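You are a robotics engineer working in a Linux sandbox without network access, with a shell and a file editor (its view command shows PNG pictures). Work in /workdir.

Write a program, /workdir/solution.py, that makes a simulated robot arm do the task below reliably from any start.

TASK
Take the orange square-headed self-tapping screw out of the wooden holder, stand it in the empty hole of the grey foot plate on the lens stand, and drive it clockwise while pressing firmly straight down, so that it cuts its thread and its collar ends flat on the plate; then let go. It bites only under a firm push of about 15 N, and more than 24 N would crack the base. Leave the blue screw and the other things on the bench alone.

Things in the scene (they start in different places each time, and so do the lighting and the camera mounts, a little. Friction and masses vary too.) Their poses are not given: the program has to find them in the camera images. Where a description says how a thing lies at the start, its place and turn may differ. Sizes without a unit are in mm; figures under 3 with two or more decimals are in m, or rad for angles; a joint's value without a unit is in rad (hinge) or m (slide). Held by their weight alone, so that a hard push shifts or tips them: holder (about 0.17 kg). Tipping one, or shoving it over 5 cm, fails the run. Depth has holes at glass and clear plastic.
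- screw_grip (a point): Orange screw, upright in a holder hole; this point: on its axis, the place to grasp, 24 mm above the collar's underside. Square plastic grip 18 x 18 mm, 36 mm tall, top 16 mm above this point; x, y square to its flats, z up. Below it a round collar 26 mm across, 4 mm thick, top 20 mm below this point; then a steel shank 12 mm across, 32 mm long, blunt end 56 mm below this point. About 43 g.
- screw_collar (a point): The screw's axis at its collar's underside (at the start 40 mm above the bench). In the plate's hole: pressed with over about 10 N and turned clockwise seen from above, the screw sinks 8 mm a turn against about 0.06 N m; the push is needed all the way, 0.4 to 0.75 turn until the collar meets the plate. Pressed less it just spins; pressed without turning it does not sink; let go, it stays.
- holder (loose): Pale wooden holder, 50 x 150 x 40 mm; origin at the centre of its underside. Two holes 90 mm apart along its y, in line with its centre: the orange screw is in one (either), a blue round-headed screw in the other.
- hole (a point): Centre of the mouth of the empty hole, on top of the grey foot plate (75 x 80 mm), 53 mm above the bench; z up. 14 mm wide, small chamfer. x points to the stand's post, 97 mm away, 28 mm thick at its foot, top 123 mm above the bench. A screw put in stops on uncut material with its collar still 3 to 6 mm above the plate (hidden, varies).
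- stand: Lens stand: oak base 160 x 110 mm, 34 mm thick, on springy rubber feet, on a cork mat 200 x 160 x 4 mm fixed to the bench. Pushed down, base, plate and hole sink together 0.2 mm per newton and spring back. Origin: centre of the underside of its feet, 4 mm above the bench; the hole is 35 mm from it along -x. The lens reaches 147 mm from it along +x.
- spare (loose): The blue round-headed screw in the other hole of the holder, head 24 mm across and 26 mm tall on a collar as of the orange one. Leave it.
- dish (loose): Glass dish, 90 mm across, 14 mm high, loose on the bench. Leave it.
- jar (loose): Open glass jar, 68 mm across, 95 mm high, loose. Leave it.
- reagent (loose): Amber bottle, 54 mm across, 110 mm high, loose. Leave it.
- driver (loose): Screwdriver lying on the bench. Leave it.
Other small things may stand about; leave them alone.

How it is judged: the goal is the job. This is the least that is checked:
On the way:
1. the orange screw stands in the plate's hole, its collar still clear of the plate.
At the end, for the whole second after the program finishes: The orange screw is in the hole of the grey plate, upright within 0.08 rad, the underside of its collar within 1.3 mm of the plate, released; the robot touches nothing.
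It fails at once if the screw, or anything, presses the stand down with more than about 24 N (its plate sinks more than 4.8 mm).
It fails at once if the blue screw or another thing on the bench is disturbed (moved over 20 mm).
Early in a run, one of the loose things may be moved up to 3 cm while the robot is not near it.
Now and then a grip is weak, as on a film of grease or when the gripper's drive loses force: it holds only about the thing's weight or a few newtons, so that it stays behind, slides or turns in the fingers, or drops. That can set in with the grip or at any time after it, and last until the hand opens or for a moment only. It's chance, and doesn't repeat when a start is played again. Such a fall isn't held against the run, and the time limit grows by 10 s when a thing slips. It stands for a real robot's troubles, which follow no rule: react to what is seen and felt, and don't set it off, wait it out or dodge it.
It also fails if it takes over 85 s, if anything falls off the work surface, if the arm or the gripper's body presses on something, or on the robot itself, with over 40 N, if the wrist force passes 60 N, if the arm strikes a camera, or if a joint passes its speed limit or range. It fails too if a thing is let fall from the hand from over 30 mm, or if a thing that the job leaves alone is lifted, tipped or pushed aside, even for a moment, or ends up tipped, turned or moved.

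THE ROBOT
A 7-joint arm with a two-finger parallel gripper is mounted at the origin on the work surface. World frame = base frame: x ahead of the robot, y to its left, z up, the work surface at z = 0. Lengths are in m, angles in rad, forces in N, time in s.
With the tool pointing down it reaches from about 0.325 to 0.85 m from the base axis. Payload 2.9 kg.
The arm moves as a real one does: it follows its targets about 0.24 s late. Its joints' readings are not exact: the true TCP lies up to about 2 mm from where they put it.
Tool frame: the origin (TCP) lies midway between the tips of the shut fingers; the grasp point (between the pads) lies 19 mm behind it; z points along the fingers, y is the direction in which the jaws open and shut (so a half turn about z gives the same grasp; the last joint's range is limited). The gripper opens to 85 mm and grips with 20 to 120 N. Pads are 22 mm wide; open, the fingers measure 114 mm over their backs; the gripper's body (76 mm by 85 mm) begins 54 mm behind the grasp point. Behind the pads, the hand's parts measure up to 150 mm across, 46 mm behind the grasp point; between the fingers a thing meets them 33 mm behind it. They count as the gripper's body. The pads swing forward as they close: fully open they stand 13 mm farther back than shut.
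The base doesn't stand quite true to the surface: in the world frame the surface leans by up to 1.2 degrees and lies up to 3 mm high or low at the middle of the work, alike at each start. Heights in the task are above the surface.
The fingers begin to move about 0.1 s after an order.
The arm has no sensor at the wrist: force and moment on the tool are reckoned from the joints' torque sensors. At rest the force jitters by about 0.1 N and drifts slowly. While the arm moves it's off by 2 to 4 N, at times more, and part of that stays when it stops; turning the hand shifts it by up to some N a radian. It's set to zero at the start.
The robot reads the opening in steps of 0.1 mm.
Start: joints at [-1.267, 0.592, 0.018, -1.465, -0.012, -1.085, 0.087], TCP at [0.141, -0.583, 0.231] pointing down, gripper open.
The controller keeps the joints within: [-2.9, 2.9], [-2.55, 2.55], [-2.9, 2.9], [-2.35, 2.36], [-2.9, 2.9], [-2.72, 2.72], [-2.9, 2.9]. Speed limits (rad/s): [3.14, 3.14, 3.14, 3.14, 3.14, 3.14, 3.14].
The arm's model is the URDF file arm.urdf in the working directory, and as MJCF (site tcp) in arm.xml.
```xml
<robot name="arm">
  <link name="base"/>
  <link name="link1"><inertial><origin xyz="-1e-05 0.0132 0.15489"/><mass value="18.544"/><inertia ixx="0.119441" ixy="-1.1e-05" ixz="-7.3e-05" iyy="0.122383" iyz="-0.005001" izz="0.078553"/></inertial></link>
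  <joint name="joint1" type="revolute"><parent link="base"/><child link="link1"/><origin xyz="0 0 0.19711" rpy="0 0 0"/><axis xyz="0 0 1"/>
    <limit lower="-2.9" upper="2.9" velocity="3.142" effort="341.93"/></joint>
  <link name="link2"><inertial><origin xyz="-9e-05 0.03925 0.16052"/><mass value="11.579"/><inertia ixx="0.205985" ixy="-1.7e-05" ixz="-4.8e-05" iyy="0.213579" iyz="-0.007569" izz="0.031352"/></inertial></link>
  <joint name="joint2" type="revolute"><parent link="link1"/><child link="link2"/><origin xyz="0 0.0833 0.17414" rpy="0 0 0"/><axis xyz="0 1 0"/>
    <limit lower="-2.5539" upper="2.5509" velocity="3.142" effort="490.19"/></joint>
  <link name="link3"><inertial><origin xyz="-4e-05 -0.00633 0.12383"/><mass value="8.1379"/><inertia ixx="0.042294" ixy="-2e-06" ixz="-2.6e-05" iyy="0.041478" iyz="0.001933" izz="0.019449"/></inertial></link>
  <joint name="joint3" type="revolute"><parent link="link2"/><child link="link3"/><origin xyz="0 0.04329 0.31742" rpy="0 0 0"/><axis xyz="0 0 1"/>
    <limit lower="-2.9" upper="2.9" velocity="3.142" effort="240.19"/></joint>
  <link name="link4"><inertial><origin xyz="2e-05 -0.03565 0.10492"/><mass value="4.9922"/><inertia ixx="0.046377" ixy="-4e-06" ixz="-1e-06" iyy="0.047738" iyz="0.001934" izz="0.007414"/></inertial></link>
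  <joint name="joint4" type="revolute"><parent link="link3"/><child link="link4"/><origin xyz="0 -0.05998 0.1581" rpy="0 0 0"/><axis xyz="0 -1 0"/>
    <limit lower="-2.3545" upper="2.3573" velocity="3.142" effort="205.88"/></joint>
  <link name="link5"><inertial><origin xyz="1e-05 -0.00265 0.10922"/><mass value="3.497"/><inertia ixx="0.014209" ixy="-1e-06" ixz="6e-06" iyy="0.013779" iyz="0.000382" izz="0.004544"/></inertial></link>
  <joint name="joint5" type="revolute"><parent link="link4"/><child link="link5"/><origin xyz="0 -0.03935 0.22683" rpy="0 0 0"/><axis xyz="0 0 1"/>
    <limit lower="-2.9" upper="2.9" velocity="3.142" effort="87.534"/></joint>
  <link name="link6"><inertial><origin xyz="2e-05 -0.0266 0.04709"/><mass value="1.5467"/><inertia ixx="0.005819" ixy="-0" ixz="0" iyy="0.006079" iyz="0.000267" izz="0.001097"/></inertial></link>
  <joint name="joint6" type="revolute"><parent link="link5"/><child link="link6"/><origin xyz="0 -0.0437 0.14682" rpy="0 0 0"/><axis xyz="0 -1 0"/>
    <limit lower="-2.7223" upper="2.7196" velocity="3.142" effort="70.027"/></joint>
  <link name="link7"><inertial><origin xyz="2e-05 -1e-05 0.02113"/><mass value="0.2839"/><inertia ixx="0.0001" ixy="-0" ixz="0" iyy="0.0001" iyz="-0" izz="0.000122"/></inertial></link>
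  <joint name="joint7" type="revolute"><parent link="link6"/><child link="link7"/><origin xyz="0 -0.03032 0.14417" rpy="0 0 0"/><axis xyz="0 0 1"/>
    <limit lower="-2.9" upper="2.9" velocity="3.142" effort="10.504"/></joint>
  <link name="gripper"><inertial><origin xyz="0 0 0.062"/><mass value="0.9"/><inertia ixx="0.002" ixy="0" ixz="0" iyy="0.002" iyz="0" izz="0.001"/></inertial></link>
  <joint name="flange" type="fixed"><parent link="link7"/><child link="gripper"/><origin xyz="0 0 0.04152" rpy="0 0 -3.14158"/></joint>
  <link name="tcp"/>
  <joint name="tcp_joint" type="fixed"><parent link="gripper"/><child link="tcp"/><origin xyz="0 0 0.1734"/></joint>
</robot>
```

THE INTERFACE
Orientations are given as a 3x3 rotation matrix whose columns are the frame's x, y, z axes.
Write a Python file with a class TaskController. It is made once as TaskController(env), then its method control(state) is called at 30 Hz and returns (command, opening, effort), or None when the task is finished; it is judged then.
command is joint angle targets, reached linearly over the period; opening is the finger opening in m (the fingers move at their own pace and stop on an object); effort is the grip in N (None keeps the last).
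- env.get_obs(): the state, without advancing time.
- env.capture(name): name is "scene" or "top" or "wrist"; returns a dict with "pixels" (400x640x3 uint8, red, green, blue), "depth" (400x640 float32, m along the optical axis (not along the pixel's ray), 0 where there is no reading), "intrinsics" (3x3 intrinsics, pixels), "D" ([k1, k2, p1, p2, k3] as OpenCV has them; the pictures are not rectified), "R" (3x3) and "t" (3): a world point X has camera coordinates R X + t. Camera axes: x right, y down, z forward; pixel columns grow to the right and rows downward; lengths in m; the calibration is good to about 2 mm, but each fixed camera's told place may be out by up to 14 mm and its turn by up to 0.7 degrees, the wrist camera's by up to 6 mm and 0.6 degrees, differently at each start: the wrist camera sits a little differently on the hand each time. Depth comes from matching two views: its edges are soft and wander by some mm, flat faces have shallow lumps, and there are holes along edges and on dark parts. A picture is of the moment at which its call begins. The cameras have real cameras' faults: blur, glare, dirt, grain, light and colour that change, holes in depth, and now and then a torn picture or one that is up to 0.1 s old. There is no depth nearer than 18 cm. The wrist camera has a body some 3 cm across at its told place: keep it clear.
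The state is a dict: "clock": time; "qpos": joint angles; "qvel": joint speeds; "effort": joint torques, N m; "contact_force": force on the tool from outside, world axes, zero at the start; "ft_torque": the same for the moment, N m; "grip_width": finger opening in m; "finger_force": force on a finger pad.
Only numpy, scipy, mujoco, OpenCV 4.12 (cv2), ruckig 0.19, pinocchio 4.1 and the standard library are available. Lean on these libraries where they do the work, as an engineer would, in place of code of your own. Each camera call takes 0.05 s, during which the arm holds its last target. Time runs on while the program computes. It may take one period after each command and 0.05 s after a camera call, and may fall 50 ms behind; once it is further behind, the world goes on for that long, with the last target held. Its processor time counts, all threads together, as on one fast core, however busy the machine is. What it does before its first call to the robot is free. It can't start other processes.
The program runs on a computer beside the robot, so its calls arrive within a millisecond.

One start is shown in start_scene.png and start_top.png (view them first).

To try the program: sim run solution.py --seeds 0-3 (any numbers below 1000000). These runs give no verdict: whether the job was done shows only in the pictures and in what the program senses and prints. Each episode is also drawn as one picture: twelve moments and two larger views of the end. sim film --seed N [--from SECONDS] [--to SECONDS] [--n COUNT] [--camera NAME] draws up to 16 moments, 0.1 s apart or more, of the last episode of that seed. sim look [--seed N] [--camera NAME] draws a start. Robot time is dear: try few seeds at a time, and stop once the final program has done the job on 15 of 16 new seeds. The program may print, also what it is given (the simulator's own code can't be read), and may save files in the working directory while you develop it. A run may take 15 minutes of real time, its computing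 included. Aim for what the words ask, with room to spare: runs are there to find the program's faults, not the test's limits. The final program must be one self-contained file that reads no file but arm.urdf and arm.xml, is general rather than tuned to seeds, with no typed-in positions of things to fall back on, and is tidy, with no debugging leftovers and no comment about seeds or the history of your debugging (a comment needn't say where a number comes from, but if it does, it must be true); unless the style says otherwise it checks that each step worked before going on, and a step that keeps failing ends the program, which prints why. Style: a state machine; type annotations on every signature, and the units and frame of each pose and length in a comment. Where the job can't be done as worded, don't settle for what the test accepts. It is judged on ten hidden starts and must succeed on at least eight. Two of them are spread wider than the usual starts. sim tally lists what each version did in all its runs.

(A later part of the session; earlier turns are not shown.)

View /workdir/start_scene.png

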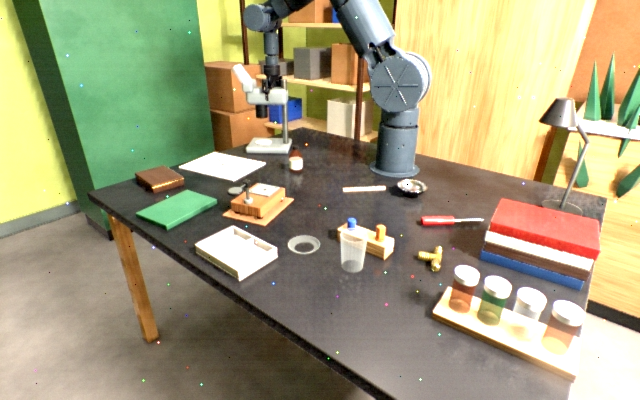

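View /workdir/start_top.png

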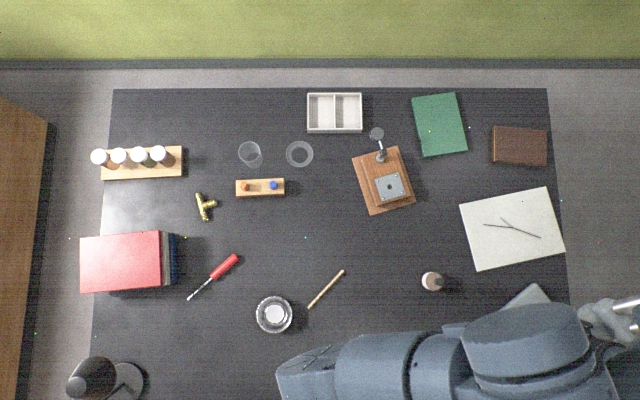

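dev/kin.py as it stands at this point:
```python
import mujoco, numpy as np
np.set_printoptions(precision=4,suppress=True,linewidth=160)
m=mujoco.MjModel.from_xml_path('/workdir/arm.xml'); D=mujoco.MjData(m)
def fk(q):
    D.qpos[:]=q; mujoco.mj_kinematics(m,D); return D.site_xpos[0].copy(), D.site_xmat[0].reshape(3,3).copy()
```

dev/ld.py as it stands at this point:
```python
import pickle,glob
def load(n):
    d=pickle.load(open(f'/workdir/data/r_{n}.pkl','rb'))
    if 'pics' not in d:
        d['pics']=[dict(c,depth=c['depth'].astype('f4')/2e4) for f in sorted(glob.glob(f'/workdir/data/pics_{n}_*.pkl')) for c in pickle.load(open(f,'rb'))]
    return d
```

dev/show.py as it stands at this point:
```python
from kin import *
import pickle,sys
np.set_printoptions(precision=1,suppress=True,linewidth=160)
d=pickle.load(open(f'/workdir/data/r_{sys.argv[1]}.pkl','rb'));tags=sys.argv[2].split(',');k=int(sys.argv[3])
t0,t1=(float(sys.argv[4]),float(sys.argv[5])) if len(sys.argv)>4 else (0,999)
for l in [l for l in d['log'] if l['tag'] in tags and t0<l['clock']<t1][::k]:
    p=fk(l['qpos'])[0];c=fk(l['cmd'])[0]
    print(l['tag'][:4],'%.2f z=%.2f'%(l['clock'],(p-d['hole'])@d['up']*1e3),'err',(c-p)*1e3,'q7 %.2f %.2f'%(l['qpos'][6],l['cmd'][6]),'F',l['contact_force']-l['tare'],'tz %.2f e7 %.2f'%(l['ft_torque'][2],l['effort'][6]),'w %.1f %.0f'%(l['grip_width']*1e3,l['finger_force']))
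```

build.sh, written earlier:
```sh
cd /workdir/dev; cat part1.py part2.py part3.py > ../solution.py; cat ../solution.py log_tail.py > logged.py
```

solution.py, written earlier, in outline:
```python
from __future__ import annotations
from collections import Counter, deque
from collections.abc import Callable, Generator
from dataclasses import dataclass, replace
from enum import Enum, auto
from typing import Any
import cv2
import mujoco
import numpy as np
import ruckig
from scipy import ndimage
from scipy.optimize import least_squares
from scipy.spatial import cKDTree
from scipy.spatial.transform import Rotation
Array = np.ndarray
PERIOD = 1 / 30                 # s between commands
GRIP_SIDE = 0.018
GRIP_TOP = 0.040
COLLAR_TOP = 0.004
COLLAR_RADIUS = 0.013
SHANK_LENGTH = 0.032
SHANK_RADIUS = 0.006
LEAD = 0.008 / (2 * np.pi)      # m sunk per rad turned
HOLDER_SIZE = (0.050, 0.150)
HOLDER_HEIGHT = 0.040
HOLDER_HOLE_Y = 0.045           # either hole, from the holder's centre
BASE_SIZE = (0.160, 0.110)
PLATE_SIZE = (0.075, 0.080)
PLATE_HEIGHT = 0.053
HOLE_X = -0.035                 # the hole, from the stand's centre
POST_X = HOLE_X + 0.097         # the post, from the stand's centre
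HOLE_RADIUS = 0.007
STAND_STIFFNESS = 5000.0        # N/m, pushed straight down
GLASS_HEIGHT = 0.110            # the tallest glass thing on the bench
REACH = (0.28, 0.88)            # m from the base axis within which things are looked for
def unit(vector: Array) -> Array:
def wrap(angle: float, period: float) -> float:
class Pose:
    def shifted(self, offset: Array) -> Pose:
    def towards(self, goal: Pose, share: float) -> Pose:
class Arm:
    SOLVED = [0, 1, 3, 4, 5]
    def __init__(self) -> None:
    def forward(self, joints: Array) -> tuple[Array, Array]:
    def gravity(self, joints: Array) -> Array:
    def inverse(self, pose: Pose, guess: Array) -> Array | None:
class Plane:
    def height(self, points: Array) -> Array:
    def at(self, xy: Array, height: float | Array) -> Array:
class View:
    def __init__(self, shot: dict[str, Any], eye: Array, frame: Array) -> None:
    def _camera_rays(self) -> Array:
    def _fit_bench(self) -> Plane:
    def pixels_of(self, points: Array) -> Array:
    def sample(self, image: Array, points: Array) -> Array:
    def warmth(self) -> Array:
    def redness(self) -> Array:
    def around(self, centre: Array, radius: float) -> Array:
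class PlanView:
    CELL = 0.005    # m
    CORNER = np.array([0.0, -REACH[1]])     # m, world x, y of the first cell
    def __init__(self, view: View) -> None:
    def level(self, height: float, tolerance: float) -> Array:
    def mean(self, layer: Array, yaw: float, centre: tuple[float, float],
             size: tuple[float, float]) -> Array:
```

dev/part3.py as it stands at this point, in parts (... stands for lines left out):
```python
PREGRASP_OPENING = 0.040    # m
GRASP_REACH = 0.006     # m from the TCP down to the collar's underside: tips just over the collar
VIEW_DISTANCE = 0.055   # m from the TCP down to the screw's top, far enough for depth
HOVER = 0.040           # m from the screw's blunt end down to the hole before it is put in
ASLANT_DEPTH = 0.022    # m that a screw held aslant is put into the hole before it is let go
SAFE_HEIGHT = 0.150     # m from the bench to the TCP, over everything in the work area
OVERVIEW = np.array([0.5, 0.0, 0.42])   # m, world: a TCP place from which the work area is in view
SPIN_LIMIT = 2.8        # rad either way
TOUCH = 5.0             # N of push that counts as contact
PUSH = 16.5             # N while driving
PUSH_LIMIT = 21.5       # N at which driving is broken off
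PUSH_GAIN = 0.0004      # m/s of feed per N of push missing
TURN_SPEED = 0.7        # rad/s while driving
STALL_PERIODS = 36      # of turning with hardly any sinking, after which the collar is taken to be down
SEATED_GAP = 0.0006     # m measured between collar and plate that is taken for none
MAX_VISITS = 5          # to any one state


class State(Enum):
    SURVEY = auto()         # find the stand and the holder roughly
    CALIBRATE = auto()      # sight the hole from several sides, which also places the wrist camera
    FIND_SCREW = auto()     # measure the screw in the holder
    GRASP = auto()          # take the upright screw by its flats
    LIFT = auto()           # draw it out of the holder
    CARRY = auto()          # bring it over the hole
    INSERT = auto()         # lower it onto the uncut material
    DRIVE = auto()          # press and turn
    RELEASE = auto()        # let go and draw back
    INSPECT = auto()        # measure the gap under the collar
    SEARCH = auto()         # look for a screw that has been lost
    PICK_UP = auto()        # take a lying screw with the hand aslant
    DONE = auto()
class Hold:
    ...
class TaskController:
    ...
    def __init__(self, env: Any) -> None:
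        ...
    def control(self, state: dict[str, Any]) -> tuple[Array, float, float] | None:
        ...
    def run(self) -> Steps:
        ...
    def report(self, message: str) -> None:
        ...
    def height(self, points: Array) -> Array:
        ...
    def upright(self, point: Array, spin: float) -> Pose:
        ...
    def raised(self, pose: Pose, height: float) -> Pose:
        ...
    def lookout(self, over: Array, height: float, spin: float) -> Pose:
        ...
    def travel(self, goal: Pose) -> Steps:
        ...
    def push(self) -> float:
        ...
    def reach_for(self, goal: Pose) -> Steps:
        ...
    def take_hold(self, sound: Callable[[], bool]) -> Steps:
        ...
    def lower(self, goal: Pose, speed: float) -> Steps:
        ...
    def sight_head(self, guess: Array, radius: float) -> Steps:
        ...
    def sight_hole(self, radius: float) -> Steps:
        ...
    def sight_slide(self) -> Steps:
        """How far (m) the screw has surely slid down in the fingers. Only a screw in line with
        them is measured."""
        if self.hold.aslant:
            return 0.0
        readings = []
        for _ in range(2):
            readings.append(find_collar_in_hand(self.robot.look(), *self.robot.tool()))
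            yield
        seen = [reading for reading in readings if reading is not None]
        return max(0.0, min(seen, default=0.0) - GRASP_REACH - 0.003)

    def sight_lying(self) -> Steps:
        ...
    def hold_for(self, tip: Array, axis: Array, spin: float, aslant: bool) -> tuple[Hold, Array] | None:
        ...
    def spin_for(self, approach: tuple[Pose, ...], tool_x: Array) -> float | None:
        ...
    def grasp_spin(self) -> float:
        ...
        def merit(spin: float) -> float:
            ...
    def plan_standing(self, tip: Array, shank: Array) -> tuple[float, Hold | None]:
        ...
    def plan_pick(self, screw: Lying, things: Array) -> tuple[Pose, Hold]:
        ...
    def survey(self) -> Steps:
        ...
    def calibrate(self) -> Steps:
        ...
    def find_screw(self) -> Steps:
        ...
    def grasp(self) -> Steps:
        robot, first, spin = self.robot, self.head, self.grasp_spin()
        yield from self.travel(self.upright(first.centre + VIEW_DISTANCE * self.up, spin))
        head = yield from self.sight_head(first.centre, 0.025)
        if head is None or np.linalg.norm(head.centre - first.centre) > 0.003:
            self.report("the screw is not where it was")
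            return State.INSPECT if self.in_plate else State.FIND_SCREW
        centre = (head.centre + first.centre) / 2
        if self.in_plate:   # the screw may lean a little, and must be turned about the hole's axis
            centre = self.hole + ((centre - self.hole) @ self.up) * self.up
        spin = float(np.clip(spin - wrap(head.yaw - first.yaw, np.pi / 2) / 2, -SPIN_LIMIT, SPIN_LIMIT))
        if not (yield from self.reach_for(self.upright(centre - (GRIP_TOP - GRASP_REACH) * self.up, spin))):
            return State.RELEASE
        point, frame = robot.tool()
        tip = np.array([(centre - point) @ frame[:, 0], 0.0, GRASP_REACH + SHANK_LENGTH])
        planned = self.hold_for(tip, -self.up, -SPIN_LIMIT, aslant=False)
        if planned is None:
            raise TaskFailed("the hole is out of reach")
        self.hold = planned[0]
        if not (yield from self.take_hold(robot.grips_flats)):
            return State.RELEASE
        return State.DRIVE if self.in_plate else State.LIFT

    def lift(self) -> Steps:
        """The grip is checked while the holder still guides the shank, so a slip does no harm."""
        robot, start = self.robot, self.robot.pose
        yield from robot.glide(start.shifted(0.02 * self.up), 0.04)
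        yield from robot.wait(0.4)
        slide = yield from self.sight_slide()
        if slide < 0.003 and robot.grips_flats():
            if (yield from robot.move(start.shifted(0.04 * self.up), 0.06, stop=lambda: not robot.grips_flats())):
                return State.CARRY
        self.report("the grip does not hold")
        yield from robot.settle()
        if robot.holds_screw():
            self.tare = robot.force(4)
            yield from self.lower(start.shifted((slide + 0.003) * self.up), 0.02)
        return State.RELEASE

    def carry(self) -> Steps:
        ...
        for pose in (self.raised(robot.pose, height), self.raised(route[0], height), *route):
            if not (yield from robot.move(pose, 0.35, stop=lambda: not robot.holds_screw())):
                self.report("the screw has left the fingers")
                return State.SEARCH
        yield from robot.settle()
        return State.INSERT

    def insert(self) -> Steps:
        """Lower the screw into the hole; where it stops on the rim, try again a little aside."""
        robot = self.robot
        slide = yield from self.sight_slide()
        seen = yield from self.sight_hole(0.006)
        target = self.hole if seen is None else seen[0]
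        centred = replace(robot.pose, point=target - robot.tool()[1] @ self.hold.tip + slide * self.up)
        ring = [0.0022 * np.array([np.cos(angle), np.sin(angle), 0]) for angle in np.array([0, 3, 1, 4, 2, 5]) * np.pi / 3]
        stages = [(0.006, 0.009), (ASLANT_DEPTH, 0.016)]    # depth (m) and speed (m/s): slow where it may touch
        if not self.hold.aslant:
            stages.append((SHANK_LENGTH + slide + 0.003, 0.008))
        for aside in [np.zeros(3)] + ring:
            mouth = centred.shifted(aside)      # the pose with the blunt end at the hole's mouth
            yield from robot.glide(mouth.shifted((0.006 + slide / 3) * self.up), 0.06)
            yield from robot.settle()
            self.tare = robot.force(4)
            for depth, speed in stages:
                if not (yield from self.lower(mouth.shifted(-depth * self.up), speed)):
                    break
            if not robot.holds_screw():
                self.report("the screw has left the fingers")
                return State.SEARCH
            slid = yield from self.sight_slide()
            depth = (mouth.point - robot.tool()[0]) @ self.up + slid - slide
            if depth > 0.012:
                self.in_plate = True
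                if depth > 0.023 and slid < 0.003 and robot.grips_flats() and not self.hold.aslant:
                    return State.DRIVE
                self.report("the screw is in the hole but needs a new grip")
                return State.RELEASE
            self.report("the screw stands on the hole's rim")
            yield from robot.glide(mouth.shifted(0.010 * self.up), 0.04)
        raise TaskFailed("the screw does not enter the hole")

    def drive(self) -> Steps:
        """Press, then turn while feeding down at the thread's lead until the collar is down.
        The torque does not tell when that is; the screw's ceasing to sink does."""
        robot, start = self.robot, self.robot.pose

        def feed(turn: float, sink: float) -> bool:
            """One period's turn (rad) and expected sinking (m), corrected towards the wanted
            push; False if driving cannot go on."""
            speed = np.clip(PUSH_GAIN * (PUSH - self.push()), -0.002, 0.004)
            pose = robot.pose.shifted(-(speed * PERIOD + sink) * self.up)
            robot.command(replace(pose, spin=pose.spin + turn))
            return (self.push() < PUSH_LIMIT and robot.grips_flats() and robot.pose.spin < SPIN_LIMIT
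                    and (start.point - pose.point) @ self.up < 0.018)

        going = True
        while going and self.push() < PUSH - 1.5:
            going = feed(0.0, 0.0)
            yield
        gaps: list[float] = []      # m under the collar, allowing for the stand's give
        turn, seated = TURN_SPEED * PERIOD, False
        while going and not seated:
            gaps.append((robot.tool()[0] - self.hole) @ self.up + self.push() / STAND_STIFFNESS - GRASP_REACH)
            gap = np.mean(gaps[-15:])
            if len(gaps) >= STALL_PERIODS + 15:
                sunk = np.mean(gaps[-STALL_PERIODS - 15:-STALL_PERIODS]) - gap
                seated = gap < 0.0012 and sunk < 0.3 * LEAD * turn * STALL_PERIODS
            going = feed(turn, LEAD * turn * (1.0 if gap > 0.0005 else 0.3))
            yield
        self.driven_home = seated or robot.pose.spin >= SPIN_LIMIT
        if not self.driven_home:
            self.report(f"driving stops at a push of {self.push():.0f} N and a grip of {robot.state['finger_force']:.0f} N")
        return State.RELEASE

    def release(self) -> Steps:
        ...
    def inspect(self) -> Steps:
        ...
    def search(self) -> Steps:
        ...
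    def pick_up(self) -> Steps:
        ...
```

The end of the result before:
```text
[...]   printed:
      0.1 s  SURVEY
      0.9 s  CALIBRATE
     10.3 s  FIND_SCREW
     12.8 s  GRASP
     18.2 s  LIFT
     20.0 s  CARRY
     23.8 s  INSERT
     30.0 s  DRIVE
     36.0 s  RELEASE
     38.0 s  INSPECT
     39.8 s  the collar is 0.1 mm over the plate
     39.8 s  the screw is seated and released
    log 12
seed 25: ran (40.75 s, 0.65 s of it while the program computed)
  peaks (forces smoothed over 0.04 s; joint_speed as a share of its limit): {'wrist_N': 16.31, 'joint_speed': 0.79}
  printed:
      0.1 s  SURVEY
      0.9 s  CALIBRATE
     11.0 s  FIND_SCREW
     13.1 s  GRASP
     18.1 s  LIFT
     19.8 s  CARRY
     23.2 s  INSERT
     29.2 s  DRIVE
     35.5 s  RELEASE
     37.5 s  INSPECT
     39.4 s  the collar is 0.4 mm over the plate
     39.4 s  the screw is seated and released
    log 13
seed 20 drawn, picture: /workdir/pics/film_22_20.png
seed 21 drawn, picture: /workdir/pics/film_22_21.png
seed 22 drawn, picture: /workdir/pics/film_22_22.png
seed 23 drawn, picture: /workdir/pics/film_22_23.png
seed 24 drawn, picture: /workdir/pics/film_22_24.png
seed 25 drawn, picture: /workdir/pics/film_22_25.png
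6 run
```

```bash
cd /workdir/dev; cat > t14.py <<'E'
from kin import *
import pickle,sys
np.set_printoptions(precision=1,suppress=True,linewidth=200)
for n in sys.argv[1:]:
    d=pickle.load(open(f'/workdir/data/r_{n}.pkl','rb'));H=d['hole'];up=d['up']
    L=[l for l in d['log'] if l['tag']=='DRIVE'];I=[l for l in d['log'] if l['tag']=='INSERT']
    if not L: continue
    F=np.array([l['contact_force']-l['tare'] for l in L]);z=np.array([(fk(l['qpos'])[0]-H)@up*1e3 for l in L]);f=np.convolve(F[:,2],np.ones(3)/3,'valid')
    FI=np.array([l['contact_force']-l['tare'] for l in I[-110:-15]])
    U=[l for l in d['log'] if l['tag']=='LIFT'];dev=max(np.linalg.norm((fk(l['qpos'])[0]-fk(l['cmd'])[0])[:2]) for l in U)
    print(n,'hole',H[:2]*1e3,'push max %.1f min %.1f'%(f.max(),f[60:].min()),'lat %.1f'%np.hypot(*F[:,:2].T).max(),'zmin %.1f'%z.min(),'spin end %.1f'%L[-1]['qpos'][6],'ins lat %.1f z %.1f'%(np.hypot(*FI[:,:2].T).max(),FI[:,2].max()),'lift dev %.1f'%(dev*1e3))
E
python3 t14.py 8 9 10 11 12 13
cat >> drop_tail.py <<'E'
    def survey(s):
        first=s.plan is None
        r=yield from _L.survey(s)
        return State.SURVEY if first and int(s.hole[0]*1e4)%2==0 else r
E
sh build.sh; cd ..; sim run dev/drop.py --seeds 4-6
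```

```text
8 hole [ 558.3 -132.8] push max 19.2 min 14.7 lat 7.6 zmin 2.4 spin end 1.0 ins lat 6.7 z 2.7 lift dev 1.8
9 hole [593.2 -62.1] push max 19.0 min 13.0 lat 9.4 zmin 1.6 spin end 0.6 ins lat 7.3 z 2.8 lift dev 2.2
10 hole [ 482.9 -126.2] push max 18.5 min 15.0 lat 13.2 zmin 2.7 spin end 0.9 ins lat 5.3 z 3.4 lift dev 2.4
11 hole [473.3 -30.8] push max 19.1 min 14.7 lat 7.9 zmin 2.7 spin end 1.1 ins lat 8.7 z 4.0 lift dev 2.1
12 hole [ 447.3 -234.1] push max 19.2 min 15.2 lat 6.1 zmin 2.4 spin end 0.6 ins lat 4.4 z 1.4 lift dev 2.2
13 hole [ 552.6 -174.8] push max 18.4 min 13.8 lat 5.5 zmin 2.8 spin end 0.8 ins lat 1.5 z 2.0 lift dev 1.8
seed 4: ran (69.21 s, 1.16 s of it while the program computed)
  peaks (forces smoothed over 0.04 s; joint_speed as a share of its limit): {'wrist_N': 17.59, 'joint_speed': 0.78}
  printed:
      0.1 s  SURVEY
      0.9 s  CALIBRATE
     11.9 s  FIND_SCREW
     14.3 s  GRASP
     19.5 s  LIFT
     21.3 s  CARRY
    staged drop 0.4141953183894148
     23.0 s  the screw has left the fingers
     23.0 s  SEARCH
     27.9 s  PICK_UP
     36.0 s  CARRY
     41.6 s  INSERT
     46.2 s  the screw is in the hole but needs a new grip
     46.2 s  RELEASE
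     47.4 s  INSPECT
     50.9 s  the collar is 4.3 mm over the plate
     50.9 s  GRASP
     56.9 s  DRIVE
     64.0 s  RELEASE
     66.0 s  INSPECT
     67.9 s  the collar is 0.3 mm over the plate
     67.9 s  the screw is seated and released
    log 14
seed 5: ran (69.72 s, 1.03 s of it while the program computed)
  peaks (forces smoothed over 0.04 s; joint_speed as a share of its limit): {'wrist_N': 18.01, 'joint_speed': 0.79}
  printed:
      0.1 s  SURVEY
      0.9 s  CALIBRATE
     11.6 s  FIND_SCREW
     14.0 s  GRASP
     19.1 s  LIFT
     20.9 s  CARRY
    staged drop 0.6506310399305524
     22.6 s  the screw has left the fingers
     22.6 s  SEARCH
     27.2 s  PICK_UP
     35.4 s  CARRY
     41.7 s  INSERT
     46.3 s  the screw is in the hole but needs a new grip
     46.3 s  RELEASE
     47.6 s  INSPECT
     51.2 s  the collar is 4.6 mm over the plate
     51.2 s  GRASP
     57.2 s  DRIVE
     64.8 s  RELEASE
     66.8 s  INSPECT
     68.4 s  the collar is 0.4 mm over the plate
     68.4 s  the screw is seated and released
    log 15
seed 6: ran (67.97 s, 0.78 s of it while the program computed)
  peaks (forces smoothed over 0.04 s; joint_speed as a share of its limit): {'wrist_N': 18.38, 'joint_speed': 0.79}
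  printed:
      0.1 s  SURVEY
      0.9 s  CALIBRATE
     12.0 s  FIND_SCREW
     14.3 s  GRASP
     19.5 s  LIFT
     21.2 s  CARRY
    staged drop 0.347501689387298
     23.2 s  the screw has left the fingers
     23.2 s  SEARCH
     28.2 s  PICK_UP
     35.9 s  CARRY
     41.6 s  INSERT
     46.1 s  the screw is in the hole but needs a new grip
     46.1 s  RELEASE
     47.4 s  INSPECT
     50.9 s  the collar is 3.6 mm over the plate
     50.9 s  GRASP
     56.4 s  DRIVE
     63.0 s  RELEASE
     64.9 s  INSPECT
     66.6 s  the collar is 0.4 mm over the plate
     66.6 s  the screw is seated and released
    log 16
seed 4 drawn, picture: /workdir/pics/film_25_4.png
seed 5 drawn, picture: /workdir/pics/film_25_5.png
seed 6 drawn, picture: /workdir/pics/film_25_6.png
3 run
```

```bash
cd /workdir/dev; python3 t14.py 14 15 16; cat > t15.py <<'E'
import os,sys,time; os.chdir('/workdir');sys.path.insert(0,'/workdir')
from ld import *
from solution import *
np.set_printoptions(precision=1,suppress=True,linewidth=200)
arm=Arm()
for n in (0,2,3,4,8,9,10,11,12,13):
    d=load(n);H=d['hole'];up=d['up'];I=[l for l in d['log'] if l['tag']=='INSERT'][-50:-20]
    F=np.mean([l['contact_force']-l['tare'] for l in I],0);p,R=arm.forward(I[-1]['qpos']);pc=arm.forward(I[-1]['cmd'])[0]
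    g=[l for l in d['log'] if l['tag']=='LIFT'][0];pg,Rg=arm.forward(g['qpos'])
    o=[]
    for tag in('FIND_SCREW','GRASP'):
        hs=[]
        for c in [c for c in d['pics'] if c['tag']==tag][-4:]:
            a,b=arm.forward(c['st']['qpos']);h=find_head(View(c,a+b@d['eye'],b@d['frame']),pg,.03,(.074,.086))
            if h:hs.append(h.centre)
        o.append((np.median(hs,0)-pg)@Rg*1e3)
    print(n,'F world',F[:2],'tool',(F@R)[:2],'cmd-hole',((pc-H)@R*1e3)[:2],'| heads in tool',*o,'spin %.1f'%g['qpos'][6],'mount',d['eye']*1e3)
E
python3 t15.py
```

```text
14 hole [ 487.1 -149.6] push max 19.2 min 14.4 lat 9.7 zmin 2.7 spin end 2.0 ins lat 3.2 z 1.4 lift dev 1.5
15 hole [ 484.6 -236.2] push max 18.7 min 13.9 lat 7.4 zmin 2.5 spin end 2.1 ins lat 5.9 z 1.2 lift dev 2.4
16 hole [418.2 -76.2] push max 17.8 min 14.8 lat 11.0 zmin 2.4 spin end 1.6 ins lat 3.4 z 1.4 lift dev 2.4
0 F world [ 3.3 -4.2] tool [-4.5 -2.8] cmd-hole [0.1 0. ] | heads in tool [ -0.4  -0.4 -34. ] [ -0.    0.3 -34. ] spin -0.6 mount [  78.2  -13.4 -141.5]
2 F world [ 2.3 -5.6] tool [-5.3 -3. ] cmd-hole [-0.3  0.1] | heads in tool [  0.7  -0.5 -33.9] [ -0.2   0.3 -33.9] spin -1.5 mount [  78.1   -9.9 -144. ]
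3 F world [ 0.3 -3. ] tool [-1.2 -2.7] cmd-hole [0.1 0.1] | heads in tool [ -0.   -0.4 -33.9] [ -0.1   0.  -33.9] spin -1.0 mount [  74.6  -15.4 -138.4]
4 F world [ 1.4 -0.4] tool [-1.5  0. ] cmd-hole [0.1 0. ] | heads in tool [  0.   -0.4 -33.7] [ -0.   -0.2 -33.8] spin -1.2 mount [  71.5  -13.8 -136.9]
8 F world [ 4.5 -3.9] tool [-5.8 -1.5] cmd-hole [0.1 0.3] | heads in tool [  0.2   0.  -33.9] [ -0.2  -0.4 -33.9] spin -1.2 mount [  76.5  -13.3 -143. ]
9 F world [ 4.5 -4.2] tool [-5.6 -2.6] cmd-hole [-0.7 -0.1] | heads in tool [ -0.1   0.2 -34. ] [  0.   -0.6 -33.9] spin -0.4 mount [  74.1  -13.8 -136.4]
10 F world [ 3.4 -1.8] tool [-3.9 -0.1] cmd-hole [-0.1  0.2] | heads in tool [  0.6  -0.  -33.9] [  0.6  -0.5 -33.9] spin -1.2 mount [  72.8  -13.7 -140. ]
11 F world [ 4.7 -5.8] tool [-6.  -4.5] cmd-hole [-0.3  0.1] | heads in tool [ -0.   -0.1 -34. ] [  0.2  -0.6 -33.9] spin -0.6 mount [  72.1  -12.4 -139.6]
12 F world [ 2.4 -2.5] tool [-3.5 -0.4] cmd-hole [-0.3  0.2] | heads in tool [  0.4  -0.3 -34. ] [  0.   -0.5 -33.8] spin -0.4 mount [  69.5   -9.2 -143.5]
13 F world [ 0.6 -0. ] tool [-0.5  0.3] cmd-hole [ 0.3 -0.1] | heads in tool [ -0.2   0.3 -33.9] [ -0.3  -0.2 -33.9] spin -0.4 mount [  77.   -10.  -141.4]
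```

```bash
cd /workdir/dev; python3 - <<'E'
s=open('part3.py').read()
def rep(a,b):
    global s
    assert s.count(a)==1,(a,s.count(a))
    s=s.replace(a,b)
rep("PUSH = 16.5 ","PUSH = 16.0 ")
rep("PUSH_LIMIT = 21.5","PUSH_LIMIT = 21.0")
rep('''        head = yield from self.sight_head(first.centre, 0.025)
        if head is None or np.linalg''','''        head = (yield from self.sight_head(first.centre, 0.04)) or first
        if np.linalg''')
rep('''        """How far (m) the screw has surely slid down in the fingers. Only a screw in line with
        them is measured."""
        if self.hold.aslant:
            return 0.0
''','''        """How far (m) the screw has surely slid down in the fingers; None if it cannot be told."""
        if self.hold.aslant:
            return None
''')
rep('''        seen = [reading for reading in readings if reading is not None]
        return max(0.0, min(seen, default=0.0) - GRASP_REACH - 0.003)''','''        return None if None in readings else max(0.0, min(readings) - GRASP_REACH - 0.003)''')
rep('''        slide = yield from self.sight_slide()
        if slide < 0.003''','''        slide = (yield from self.sight_slide()) or 0.0
        if slide < 0.003''')
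a=s.index("    def insert(self)"); b=s.index("    def drive(self)")
s=s[:a]+'''    def insert(self) -> Steps:
        """Lower the screw into the hole; where it stops on the rim, try again a little aside."""
        robot = self.robot
        slide = yield from self.sight_slide()
        in_doubt = slide is None or slide > 0.002 or not robot.grips_firmly()
        slide = slide or 0.0
        seen = yield from self.sight_hole(0.006)
        target = self.hole if seen is None else seen[0]
        centred = replace(robot.pose, point=target - robot.tool()[1] @ self.hold.tip + slide * self.up)
        stages = [(0.006, 0.009), (ASLANT_DEPTH, 0.016)]    # depth (m) and speed (m/s): slow where it may touch
        if not self.hold.aslant:
            stages.append((SHANK_LENGTH + slide + 0.003, 0.008))
        self.tare = robot.force(4)
        if in_doubt:
            yield from self.lower(centred.shifted(0.006 * self.up), 0.016)
        else:
            yield from robot.glide(centred.shifted(0.006 * self.up), 0.06)
        for aside in RIM_TRIES:
            mouth = centred.shifted(aside)      # the pose with the blunt end at the hole's mouth
            if aside.any():
                yield from robot.glide(robot.pose.shifted(0.006 * self.up), 0.04)
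                yield from robot.move(replace(robot.pose, point=mouth.point + 0.006 * self.up), 0.03)
            yield from robot.settle()
            if self.push() < TOUCH:
                self.tare = robot.force(4)
            for depth, speed in stages:
                if not (yield from self.lower(mouth.shifted(-depth * self.up), speed)):
                    break
            if not robot.holds_screw():
                self.report("the screw has left the fingers")
                return State.SEARCH
            slid = yield from self.sight_slide()
            slid = slide if slid is None else slid
            depth = (mouth.point - robot.tool()[0]) @ self.up + slid - slide
            if depth > 0.012:
                self.in_plate = True
                if depth > 0.023 and slid < 0.003 and robot.grips_flats() and not self.hold.aslant:
                    return State.DRIVE
                self.report("the screw is in the hole but needs a new grip")
                return State.RELEASE
            self.report("the screw stands on the hole's rim")
        raise TaskFailed("the screw does not enter the hole")

'''+s[b:]
rep('''                yield from robot.glide(robot.pose.shifted(0.006 * self.up), 0.04)
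                yield from robot.move(replace(robot.pose, point=mouth.point + 0.006 * self.up), 0.03)
''','''                rise = max(0.0, (robot.tool()[0] - mouth.point) @ self.up) + 0.008
                yield from robot.glide(self.raised(robot.pose, self.height(mouth.point) + rise), 0.04)
                yield from robot.move(mouth.shifted(rise * self.up), 0.03)
''')
rep("MAX_VISITS = ","""RIM_TRIES = np.array([(0, 0, 0), (1, 0, 0), (-1, 0, 0), (0.5, -0.87, 0), (-0.5, 0.87, 0),
                      (0.5, 0.87, 0), (-0.5, -0.87, 0)]) * 0.0025   # m, world: offsets tried at the hole
MAX_VISITS = """)
open('part3.py','w').write(s)
E
cat > rim_tail.py <<'E'

_L=TaskController
class TaskController(_L):
    def survey(s):
        first=s.plan is None
        r=yield from _L.survey(s)
        return State.SURVEY if first else r
    def insert(s):
        s.hold=replace(s.hold,tip=s.hold.tip+[-.004,0,0])
        return (yield from _L.insert(s))
E
echo 'cat logged.py rim_tail.py > rim.py' >> build.sh; sh build.sh
cat > t16.py <<'E'
import os,sys; os.chdir('/workdir');sys.path.insert(0,'/workdir')
from ld import *
from solution import *
d=load(8)
class Env:
    def get_obs(s): return d['log'][0]
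    def capture(s,n): return d['pics'][0]
r=Robot(Env(),Arm());up=d['up'];z=np.array([0,0,1.]);bad=[]
for R in (.35,.37,.39,.42,.6,.78,.82):
  for a in (-.8,-.3,.2,.8):
    for sg in (1,-1):
        h=np.array([R*np.cos(a),R*np.sin(a),.053]);t=unit(.36*sg*unit(np.cross(z,h))-z)
        P=[r.pose.shifted(.15*z),Pose(h-.15*t,t,2.1),Pose(h-.1*t,t,2.1),Pose(h+.1*z,-z,2.1),Pose(h+.14*up,-up,0),Pose(h-.007*up,-up,0)]
        k=[i for i in range(1,7) if r.trace(*P[:i]) is None]
        if k:bad.append((R,a,sg,k[0]))
print(bad)
E
python3 t16.py; cd ..; sim run dev/rim.py --seeds 7
```

```text
[(0.35, -0.8, 1, 6), (0.35, -0.8, -1, 6), (0.35, -0.3, 1, 6), (0.35, -0.3, -1, 6), (0.35, 0.2, 1, 6), (0.35, 0.2, -1, 2), (0.35, 0.8, 1, 6), (0.35, 0.8, -1, 2), (0.37, 0.2, -1, 2), (0.37, 0.8, -1, 2), (0.39, 0.2, -1, 2), (0.39, 0.8, -1, 2), (0.42, 0.8, -1, 2), (0.6, 0.8, -1, 2), (0.82, -0.8, 1, 2), (0.82, -0.8, -1, 2), (0.82, -0.3, 1, 2), (0.82, -0.3, -1, 2), (0.82, 0.2, 1, 2), (0.82, 0.2, -1, 2), (0.82, 0.8, 1, 2), (0.82, 0.8, -1, 2)]
seed 7: ran (75.48 s, 1.34 s of it while the program computed)
  peaks (forces smoothed over 0.04 s; joint_speed as a share of its limit): {'wrist_N': 28.08, 'joint_speed': 0.79}
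  printed:
      0.1 s  SURVEY
      0.9 s  SURVEY
      4.3 s  CALIBRATE
     15.2 s  FIND_SCREW
     17.8 s  GRASP
     22.7 s  LIFT
     24.4 s  CARRY
     27.6 s  INSERT
     31.4 s  the screw stands on the hole's rim
     34.8 s  the screw stands on the hole's rim
     37.9 s  the screw stands on the hole's rim
     41.6 s  the screw stands on the hole's rim
     47.4 s  DRIVE
     53.5 s  driving stops at a push of 22 N and a grip of 26 N
     53.5 s  RELEASE
     55.5 s  INSPECT
     57.4 s  the collar is 3.0 mm over the plate
     57.4 s  GRASP
     64.5 s  DRIVE
     70.3 s  RELEASE
     72.3 s  INSPECT
     74.1 s  the collar is 0.3 mm over the plate
     74.1 s  the screw is seated and released
    log 17
seed 7 drawn, picture: /workdir/pics/film_26_7.png
1 run
```

```bash
cd /workdir/dev; python3 show.py 17 INSERT 3 30 32.5; python3 show.py 17 INSERT,DRIVE,RELEASE 6 43 55; python3 t14.py 17
```

```text
INSE 30.02 z=44.96 err [-0.4 -0.7 -0.5] q7 -2.80 -2.80 F [ 0.  -0.1  0. ] tz 0.06 e7 -0.72 w 17.7 28
INSE 30.12 z=44.93 err [-0.3 -0.7 -1.3] q7 -2.80 -2.80 F [-0.1  0.1  0.1] tz 0.05 e7 -0.74 w 17.7 28
INSE 30.23 z=44.60 err [-0.1 -0.8 -1.8] q7 -2.80 -2.80 F [-0.2  0.5  0.3] tz 0.03 e7 -0.78 w 17.7 28
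INSE 30.32 z=43.92 err [-0.6 -0.7 -2. ] q7 -2.80 -2.80 F [-0.5 -0.2 -0.2] tz 0.06 e7 -0.72 w 17.7 28
INSE 30.43 z=43.13 err [-0.5 -0.8 -2. ] q7 -2.80 -2.80 F [-0.3 -0.1  0.1] tz 0.06 e7 -0.73 w 17.7 28
INSE 30.52 z=42.30 err [-0.4 -0.8 -2. ] q7 -2.80 -2.80 F [-0.5  0.3  0.4] tz 0.04 e7 -0.75 w 17.7 28
INSE 30.62 z=41.49 err [-0.4 -0.9 -2. ] q7 -2.80 -2.80 F [-1.   0.3  0.4] tz 0.04 e7 -0.78 w 17.7 28
INSE 30.73 z=40.70 err [-0.4 -0.8 -2.1] q7 -2.80 -2.80 F [-1.   0.8  0.3] tz 0.01 e7 -0.77 w 17.7 28
INSE 30.82 z=39.97 err [-0.3 -0.4 -2.2] q7 -2.80 -2.80 F [-1.1  0.5  0.2] tz 0.02 e7 -0.76 w 17.7 28
INSE 30.93 z=39.26 err [ 0.1  0.2 -2.3] q7 -2.80 -2.80 F [-0.6  0.3  0.1] tz 0.00 e7 -0.78 w 17.7 28
INSE 31.02 z=38.49 err [ 0.   0.1 -2.4] q7 -2.80 -2.80 F [-1.   0.1  1.9] tz 0.04 e7 -0.73 w 17.7 28
INSE 31.12 z=37.82 err [-0.1  0.2 -2.5] q7 -2.80 -2.80 F [-1.  -0.2  4.1] tz 0.05 e7 -0.74 w 17.7 28
INSE 31.23 z=37.16 err [-0.3  0.3 -1.5] q7 -2.80 -2.80 F [-0.8 -0.5  6.9] tz 0.05 e7 -0.72 w 17.7 28
INSE 31.43 z=36.10 err [-0.5  0.4  0.1] q7 -2.80 -2.80 F [-1.3 -0.8 10.6] tz 0.07 e7 -0.72 w 17.8 28
INSE 31.52 z=36.15 err [-0.5  0.5  3.5] q7 -2.80 -2.80 F [-1.2 -0.8 10.4] tz 0.05 e7 -0.73 w 17.8 28
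INSE 31.62 z=36.13 err [-0.6  0.5  7.2] q7 -2.80 -2.80 F [-1.3 -0.9 10.5] tz 0.05 e7 -0.73 w 17.8 28
INSE 31.73 z=36.13 err [-0.6  0.6 10.5] q7 -2.80 -2.80 F [-1.2 -0.8 10.3] tz 0.07 e7 -0.72 w 17.8 28
INSE 31.82 z=37.18 err [0.1 0.2 9.8] q7 -2.80 -2.80 F [0.1 0.1 5.1] tz 0.03 e7 -0.76 w 17.8 25
INSE 31.93 z=39.12 err [ 3.7 -0.3  7.9] q7 -2.80 -2.80 F [-0.6 -0.9  0.1] tz 0.12 e7 -0.65 w 17.8 23
INSE 32.02 z=42.11 err [ 5.5 -0.5  5. ] q7 -2.80 -2.80 F [-0.6 -1.   1.1] tz 0.15 e7 -0.65 w 17.8 23
INSE 32.12 z=44.93 err [3.1 0.4 2.1] q7 -2.80 -2.80 F [-0.3 -1.1  1.7] tz 0.11 e7 -0.64 w 17.7 27
INSE 32.23 z=46.37 err [1.2 0.8 0.7] q7 -2.80 -2.80 F [ 0.  -0.4  1.5] tz 0.07 e7 -0.66 w 17.7 28
INSE 32.33 z=46.72 err [0.9 1.1 0.3] q7 -2.80 -2.80 F [-0.7 -0.3  1.5] tz 0.07 e7 -0.71 w 17.7 28
INSE 32.42 z=46.87 err [0.6 1.  0.1] q7 -2.80 -2.80 F [-0.6 -0.2  1.2] tz 0.05 e7 -0.69 w 17.7 28
INSE 43.02 z=47.31 err [ 0.1  0.3 -0.2] q7 -2.80 -2.80 F [-2.6 -1.7 -0.4] tz 0.21 e7 -0.45 w 17.7 28
INSE 43.23 z=47.17 err [ 0.5  0.2 -1. ] q7 -2.80 -2.80 F [-0.1  0.3 -0. ] tz 0.19 e7 -0.48 w 17.7 28
INSE 43.42 z=47.04 err [ 0.9  0.1 -2.5] q7 -2.80 -2.80 F [-0.3  0.   0. ] tz 0.21 e7 -0.45 w 17.7 28
INSE 43.62 z=46.86 err [ 1.4 -0.1 -4. ] q7 -2.80 -2.80 F [-0.8  0.5 -0.5] tz 0.16 e7 -0.50 w 17.7 28
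INSE 43.83 z=46.69 err [-0.8  0.4 -5.5] q7 -2.80 -2.80 F [ 0.3  1.1 -0.4] tz 0.14 e7 -0.50 w 17.7 28
INSE 44.02 z=43.79 err [-0.6  0.3 -4.3] q7 -2.80 -2.80 F [ 0.4  1.5 -0.3] tz 0.12 e7 -0.53 w 17.7 28
INSE 44.23 z=40.25 err [ 0.2 -0.1 -2.5] q7 -2.80 -2.80 F [1.  1.4 0.4] tz 0.13 e7 -0.54 w 17.7 28
INSE 44.42 z=38.48 err [ 0.1 -0.1 -2.4] q7 -2.80 -2.80 F [1.1 1.5 2.3] tz 0.13 e7 -0.54 w 17.7 28
INSE 44.62 z=36.84 err [ 0.5  0.2 -2.4] q7 -2.80 -2.80 F [ 0.  -0.5  2.7] tz 0.11 e7 -0.55 w 17.7 28
INSE 44.83 z=35.00 err [ 0.5  0.4 -1.9] q7 -2.80 -2.80 F [-0.7 -0.7  1.6] tz 0.09 e7 -0.59 w 17.7 28
INSE 45.02 z=33.48 err [ 0.6  0.4 -2.9] q7 -2.80 -2.80 F [-1.2 -1.8  1.1] tz 0.11 e7 -0.63 w 17.7 28
INSE 45.23 z=31.50 err [ 0.5  0.3 -3.9] q7 -2.80 -2.80 F [-2.8 -4.9  1. ] tz 0.10 e7 -0.63 w 17.7 28
INSE 45.42 z=28.62 err [ 0.4  0.4 -4. ] q7 -2.80 -2.80 F [-2.1 -4.5  2. ] tz 0.07 e7 -0.69 w 17.7 28
INSE 45.62 z=25.68 err [ 0.4  0.4 -4.1] q7 -2.80 -2.80 F [-1.9 -5.4  2.1] tz 0.06 e7 -0.69 w 17.7 28
INSE 45.83 z=22.70 err [ 0.4  0.5 -4.1] q7 -2.80 -2.80 F [-1.9 -5.3  2.2] tz 0.06 e7 -0.68 w 17.7 29
INSE 46.02 z=19.78 err [ 0.2  0.7 -2.8] q7 -2.80 -2.80 F [-2.5 -6.7  3. ] tz 0.05 e7 -0.68 w 17.7 29
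INSE 46.23 z=17.68 err [ 0.2  0.7 -2.1] q7 -2.80 -2.80 F [-2.7 -7.7  3.8] tz 0.06 e7 -0.66 w 17.7 29
INSE 46.42 z=16.31 err [ 0.1  0.9 -2.3] q7 -2.80 -2.80 F [-2.6 -7.3  3. ] tz 0.08 e7 -0.64 w 17.7 29
INSE 46.62 z=14.84 err [ 0.   0.9 -2.3] q7 -2.80 -2.80 F [-2.1 -8.3  2.8] tz 0.08 e7 -0.62 w 17.7 30
INSE 46.83 z=13.31 err [ 0.   0.9 -2.3] q7 -2.80 -2.80 F [-2.7 -8.6  2.5] tz 0.07 e7 -0.66 w 17.7 29
INSE 47.02 z=11.78 err [ 0.1  0.8 -2.2] q7 -2.80 -2.80 F [-3.2 -8.6  2.1] tz 0.07 e7 -0.64 w 17.7 29
INSE 47.23 z=10.50 err [ 0.   0.9 -1.5] q7 -2.80 -2.80 F [-3.4 -7.   6.4] tz 0.07 e7 -0.69 w 17.7 29
DRIV 47.52 z=9.55 err [-0.1  1.  -1. ] q7 -2.80 -2.80 F [-3.7 -6.4  9.8] tz 0.06 e7 -0.65 w 17.7 28
DRIV 47.73 z=9.52 err [-0.2  1.  -1.5] q7 -2.80 -2.80 F [-3.9 -6.4  9.8] tz 0.07 e7 -0.63 w 17.7 28
DRIV 47.92 z=9.50 err [-0.4  1.1 -2. ] q7 -2.80 -2.80 F [-4.7 -6.4  9.8] tz 0.05 e7 -0.65 w 17.8 28
DRIV 48.12 z=8.70 err [-0.4  1.1 -1.5] q7 -2.80 -2.80 F [-4.5 -5.9 13.3] tz 0.03 e7 -0.69 w 17.8 28
DRIV 48.33 z=8.39 err [-0.5  1.1 -1.4] q7 -2.80 -2.80 F [-4.8 -5.7 14.3] tz 0.03 e7 -0.70 w 17.8 28
DRIV 48.52 z=8.21 err [-0.5  1.1 -1.4] q7 -2.80 -2.73 F [-4.9 -5.5 14.7] tz 0.01 e7 -0.52 w 17.8 28
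DRIV 48.73 z=8.05 err [-0.7  1.  -1.5] q7 -2.75 -2.59 F [-4.3 -4.1 16.6] tz 0.10 e7 1.08 w 17.8 28
DRIV 48.92 z=7.84 err [-1.2  0.7 -1.4] q7 -2.64 -2.45 F [-3.2 -3.2 17.5] tz 0.22 e7 1.25 w 17.8 28
DRIV 49.12 z=7.73 err [-1.7  0.4 -1.3] q7 -2.50 -2.31 F [-2.1  0.1 16.5] tz 0.20 e7 1.25 w 17.8 28
DRIV 49.33 z=7.67 err [-2.3  0.2 -1.5] q7 -2.36 -2.17 F [-0.3  2.7 16.2] tz 0.21 e7 1.22 w 17.8 27
DRIV 49.52 z=7.58 err [-3.   0.1 -1.5] q7 -2.22 -2.03 F [ 1.6  2.8 15.4] tz 0.28 e7 1.30 w 17.8 27
DRIV 49.73 z=7.52 err [-3.6  0.1 -1.7] q7 -2.08 -1.89 F [ 4.1  3.2 15.6] tz 0.27 e7 1.28 w 17.8 27
DRIV 49.92 z=7.43 err [-4.2  0.2 -1.8] q7 -1.94 -1.75 F [ 4.6  2.7 15.3] tz 0.32 e7 1.30 w 17.8 27
DRIV 50.12 z=7.35 err [-4.6  0.3 -1.9] q7 -1.80 -1.61 F [ 4.6  1.4 15.9] tz 0.39 e7 1.38 w 17.8 27
DRIV 50.33 z=7.25 err [-5.   0.5 -2. ] q7 -1.66 -1.47 F [ 5.5  2.  16.6] tz 0.36 e7 1.36 w 17.8 27
DRIV 50.52 z=7.16 err [-5.4  0.7 -2.1] q7 -1.52 -1.33 F [ 5.5  2.4 16.4] tz 0.37 e7 1.37 w 17.8 27
DRIV 50.73 z=7.10 err [-5.8  0.9 -2.2] q7 -1.38 -1.19 F [ 5.9  1.6 15.4] tz 0.41 e7 1.43 w 17.8 28
DRIV 50.92 z=7.05 err [-6.2  1.1 -2.4] q7 -1.24 -1.05 F [ 7.1  0.1 15.8] tz 0.40 e7 1.39 w 17.8 28
DRIV 51.12 z=6.97 err [-6.6  1.4 -2.5] q7 -1.10 -0.91 F [ 9.7 -1.3 15.3] tz 0.28 e7 1.31 w 17.8 28
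DRIV 51.33 z=6.89 err [-7.   1.8 -2.7] q7 -0.96 -0.77 F [ 9.8 -4.2 15.6] tz 0.33 e7 1.35 w 17.8 29
DRIV 51.52 z=6.83 err [-7.1  2.4 -2.9] q7 -0.82 -0.63 F [ 9.5 -5.3 14.8] tz 0.31 e7 1.35 w 17.8 29
DRIV 51.73 z=6.69 err [-7.   2.8 -3. ] q7 -0.68 -0.49 F [ 9.5 -7.  16.3] tz 0.31 e7 1.37 w 17.8 30
DRIV 51.92 z=6.55 err [-6.8  3.3 -3. ] q7 -0.54 -0.35 F [  9.1 -11.4  16.7] tz 0.16 e7 1.25 w 17.8 30
DRIV 52.12 z=6.41 err [-6.3  3.7 -3. ] q7 -0.40 -0.21 F [  5.9 -14.2  16.5] tz 0.14 e7 1.21 w 17.8 31
DRIV 52.33 z=6.18 err [-5.4  3.9 -2.9] q7 -0.26 -0.07 F [  1.8 -14.2  18.4] tz 0.21 e7 1.30 w 17.9 28
DRIV 52.52 z=5.95 err [-4.8  3.9 -2.6] q7 -0.12 0.07 F [  1.6 -15.3  17.7] tz 0.04 e7 1.12 w 17.9 28
DRIV 52.73 z=5.76 err [-4.1  3.7 -2.5] q7 0.02 0.21 F [ -0.7 -12.   17. ] tz 0.12 e7 1.22 w 17.9 28
DRIV 52.92 z=5.56 err [-3.6  3.4 -2.3] q7 0.16 0.35 F [ -2.4 -11.   18.1] tz 0.04 e7 1.13 w 17.9 28
DRIV 53.12 z=5.38 err [-3.3  3.  -2.1] q7 0.30 0.49 F [-3.7 -7.3 20.1] tz 0.08 e7 1.16 w 17.9 27
DRIV 53.33 z=5.27 err [-3.2  2.6 -1.8] q7 0.44 0.63 F [-4.8 -4.7 21.1] tz 0.08 e7 1.14 w 17.9 26
RELE 53.52 z=5.20 err [-3.2  2.2 -1.5] q7 0.58 0.75 F [-3.6 -1.9 22.1] tz 0.05 e7 1.10 w 17.9 26
RELE 53.73 z=5.17 err [-3.5  2.   2. ] q7 0.69 0.75 F [-4.1 -1.3 22.2] tz -0.06 e7 0.82 w 17.9 26
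RELE 53.92 z=5.17 err [-3.6  2.   5.7] q7 0.73 0.75 F [-3.  -0.2 22.3] tz -0.01 e7 0.83 w 17.8 28
RELE 54.12 z=5.23 err [-3.3  1.7  9.4] q7 0.74 0.75 F [-0.3  1.  21.7] tz 0.01 e7 0.86 w 17.8 28
RELE 54.33 z=7.57 err [-2.5  0.8  8.1] q7 0.74 0.75 F [2.6 2.9 9.7] tz -0.00 e7 0.79 w 17.8 27
RELE 54.52 z=9.06 err [-0.1 -0.   6.7] q7 0.74 0.75 F [1.8 4.3 1. ] tz -0.01 e7 0.81 w 39.5 0
RELE 54.73 z=13.54 err [-0.  -0.2  2.8] q7 0.75 0.75 F [1.2 3.9 0.7] tz -0.04 e7 0.78 w 40.0 0
RELE 54.92 z=15.74 err [ 0.6 -0.4 23. ] q7 0.75 0.75 F [ 1.3  4.1 -1.2] tz -0.02 e7 0.80 w 40.0 0
17 hole [ 488.4 -193.5] push max 21.4 min 2.8 lat 15.4 zmin 3.4 spin end 0.4 ins lat 8.9 z 3.9 lift dev 3.2
```

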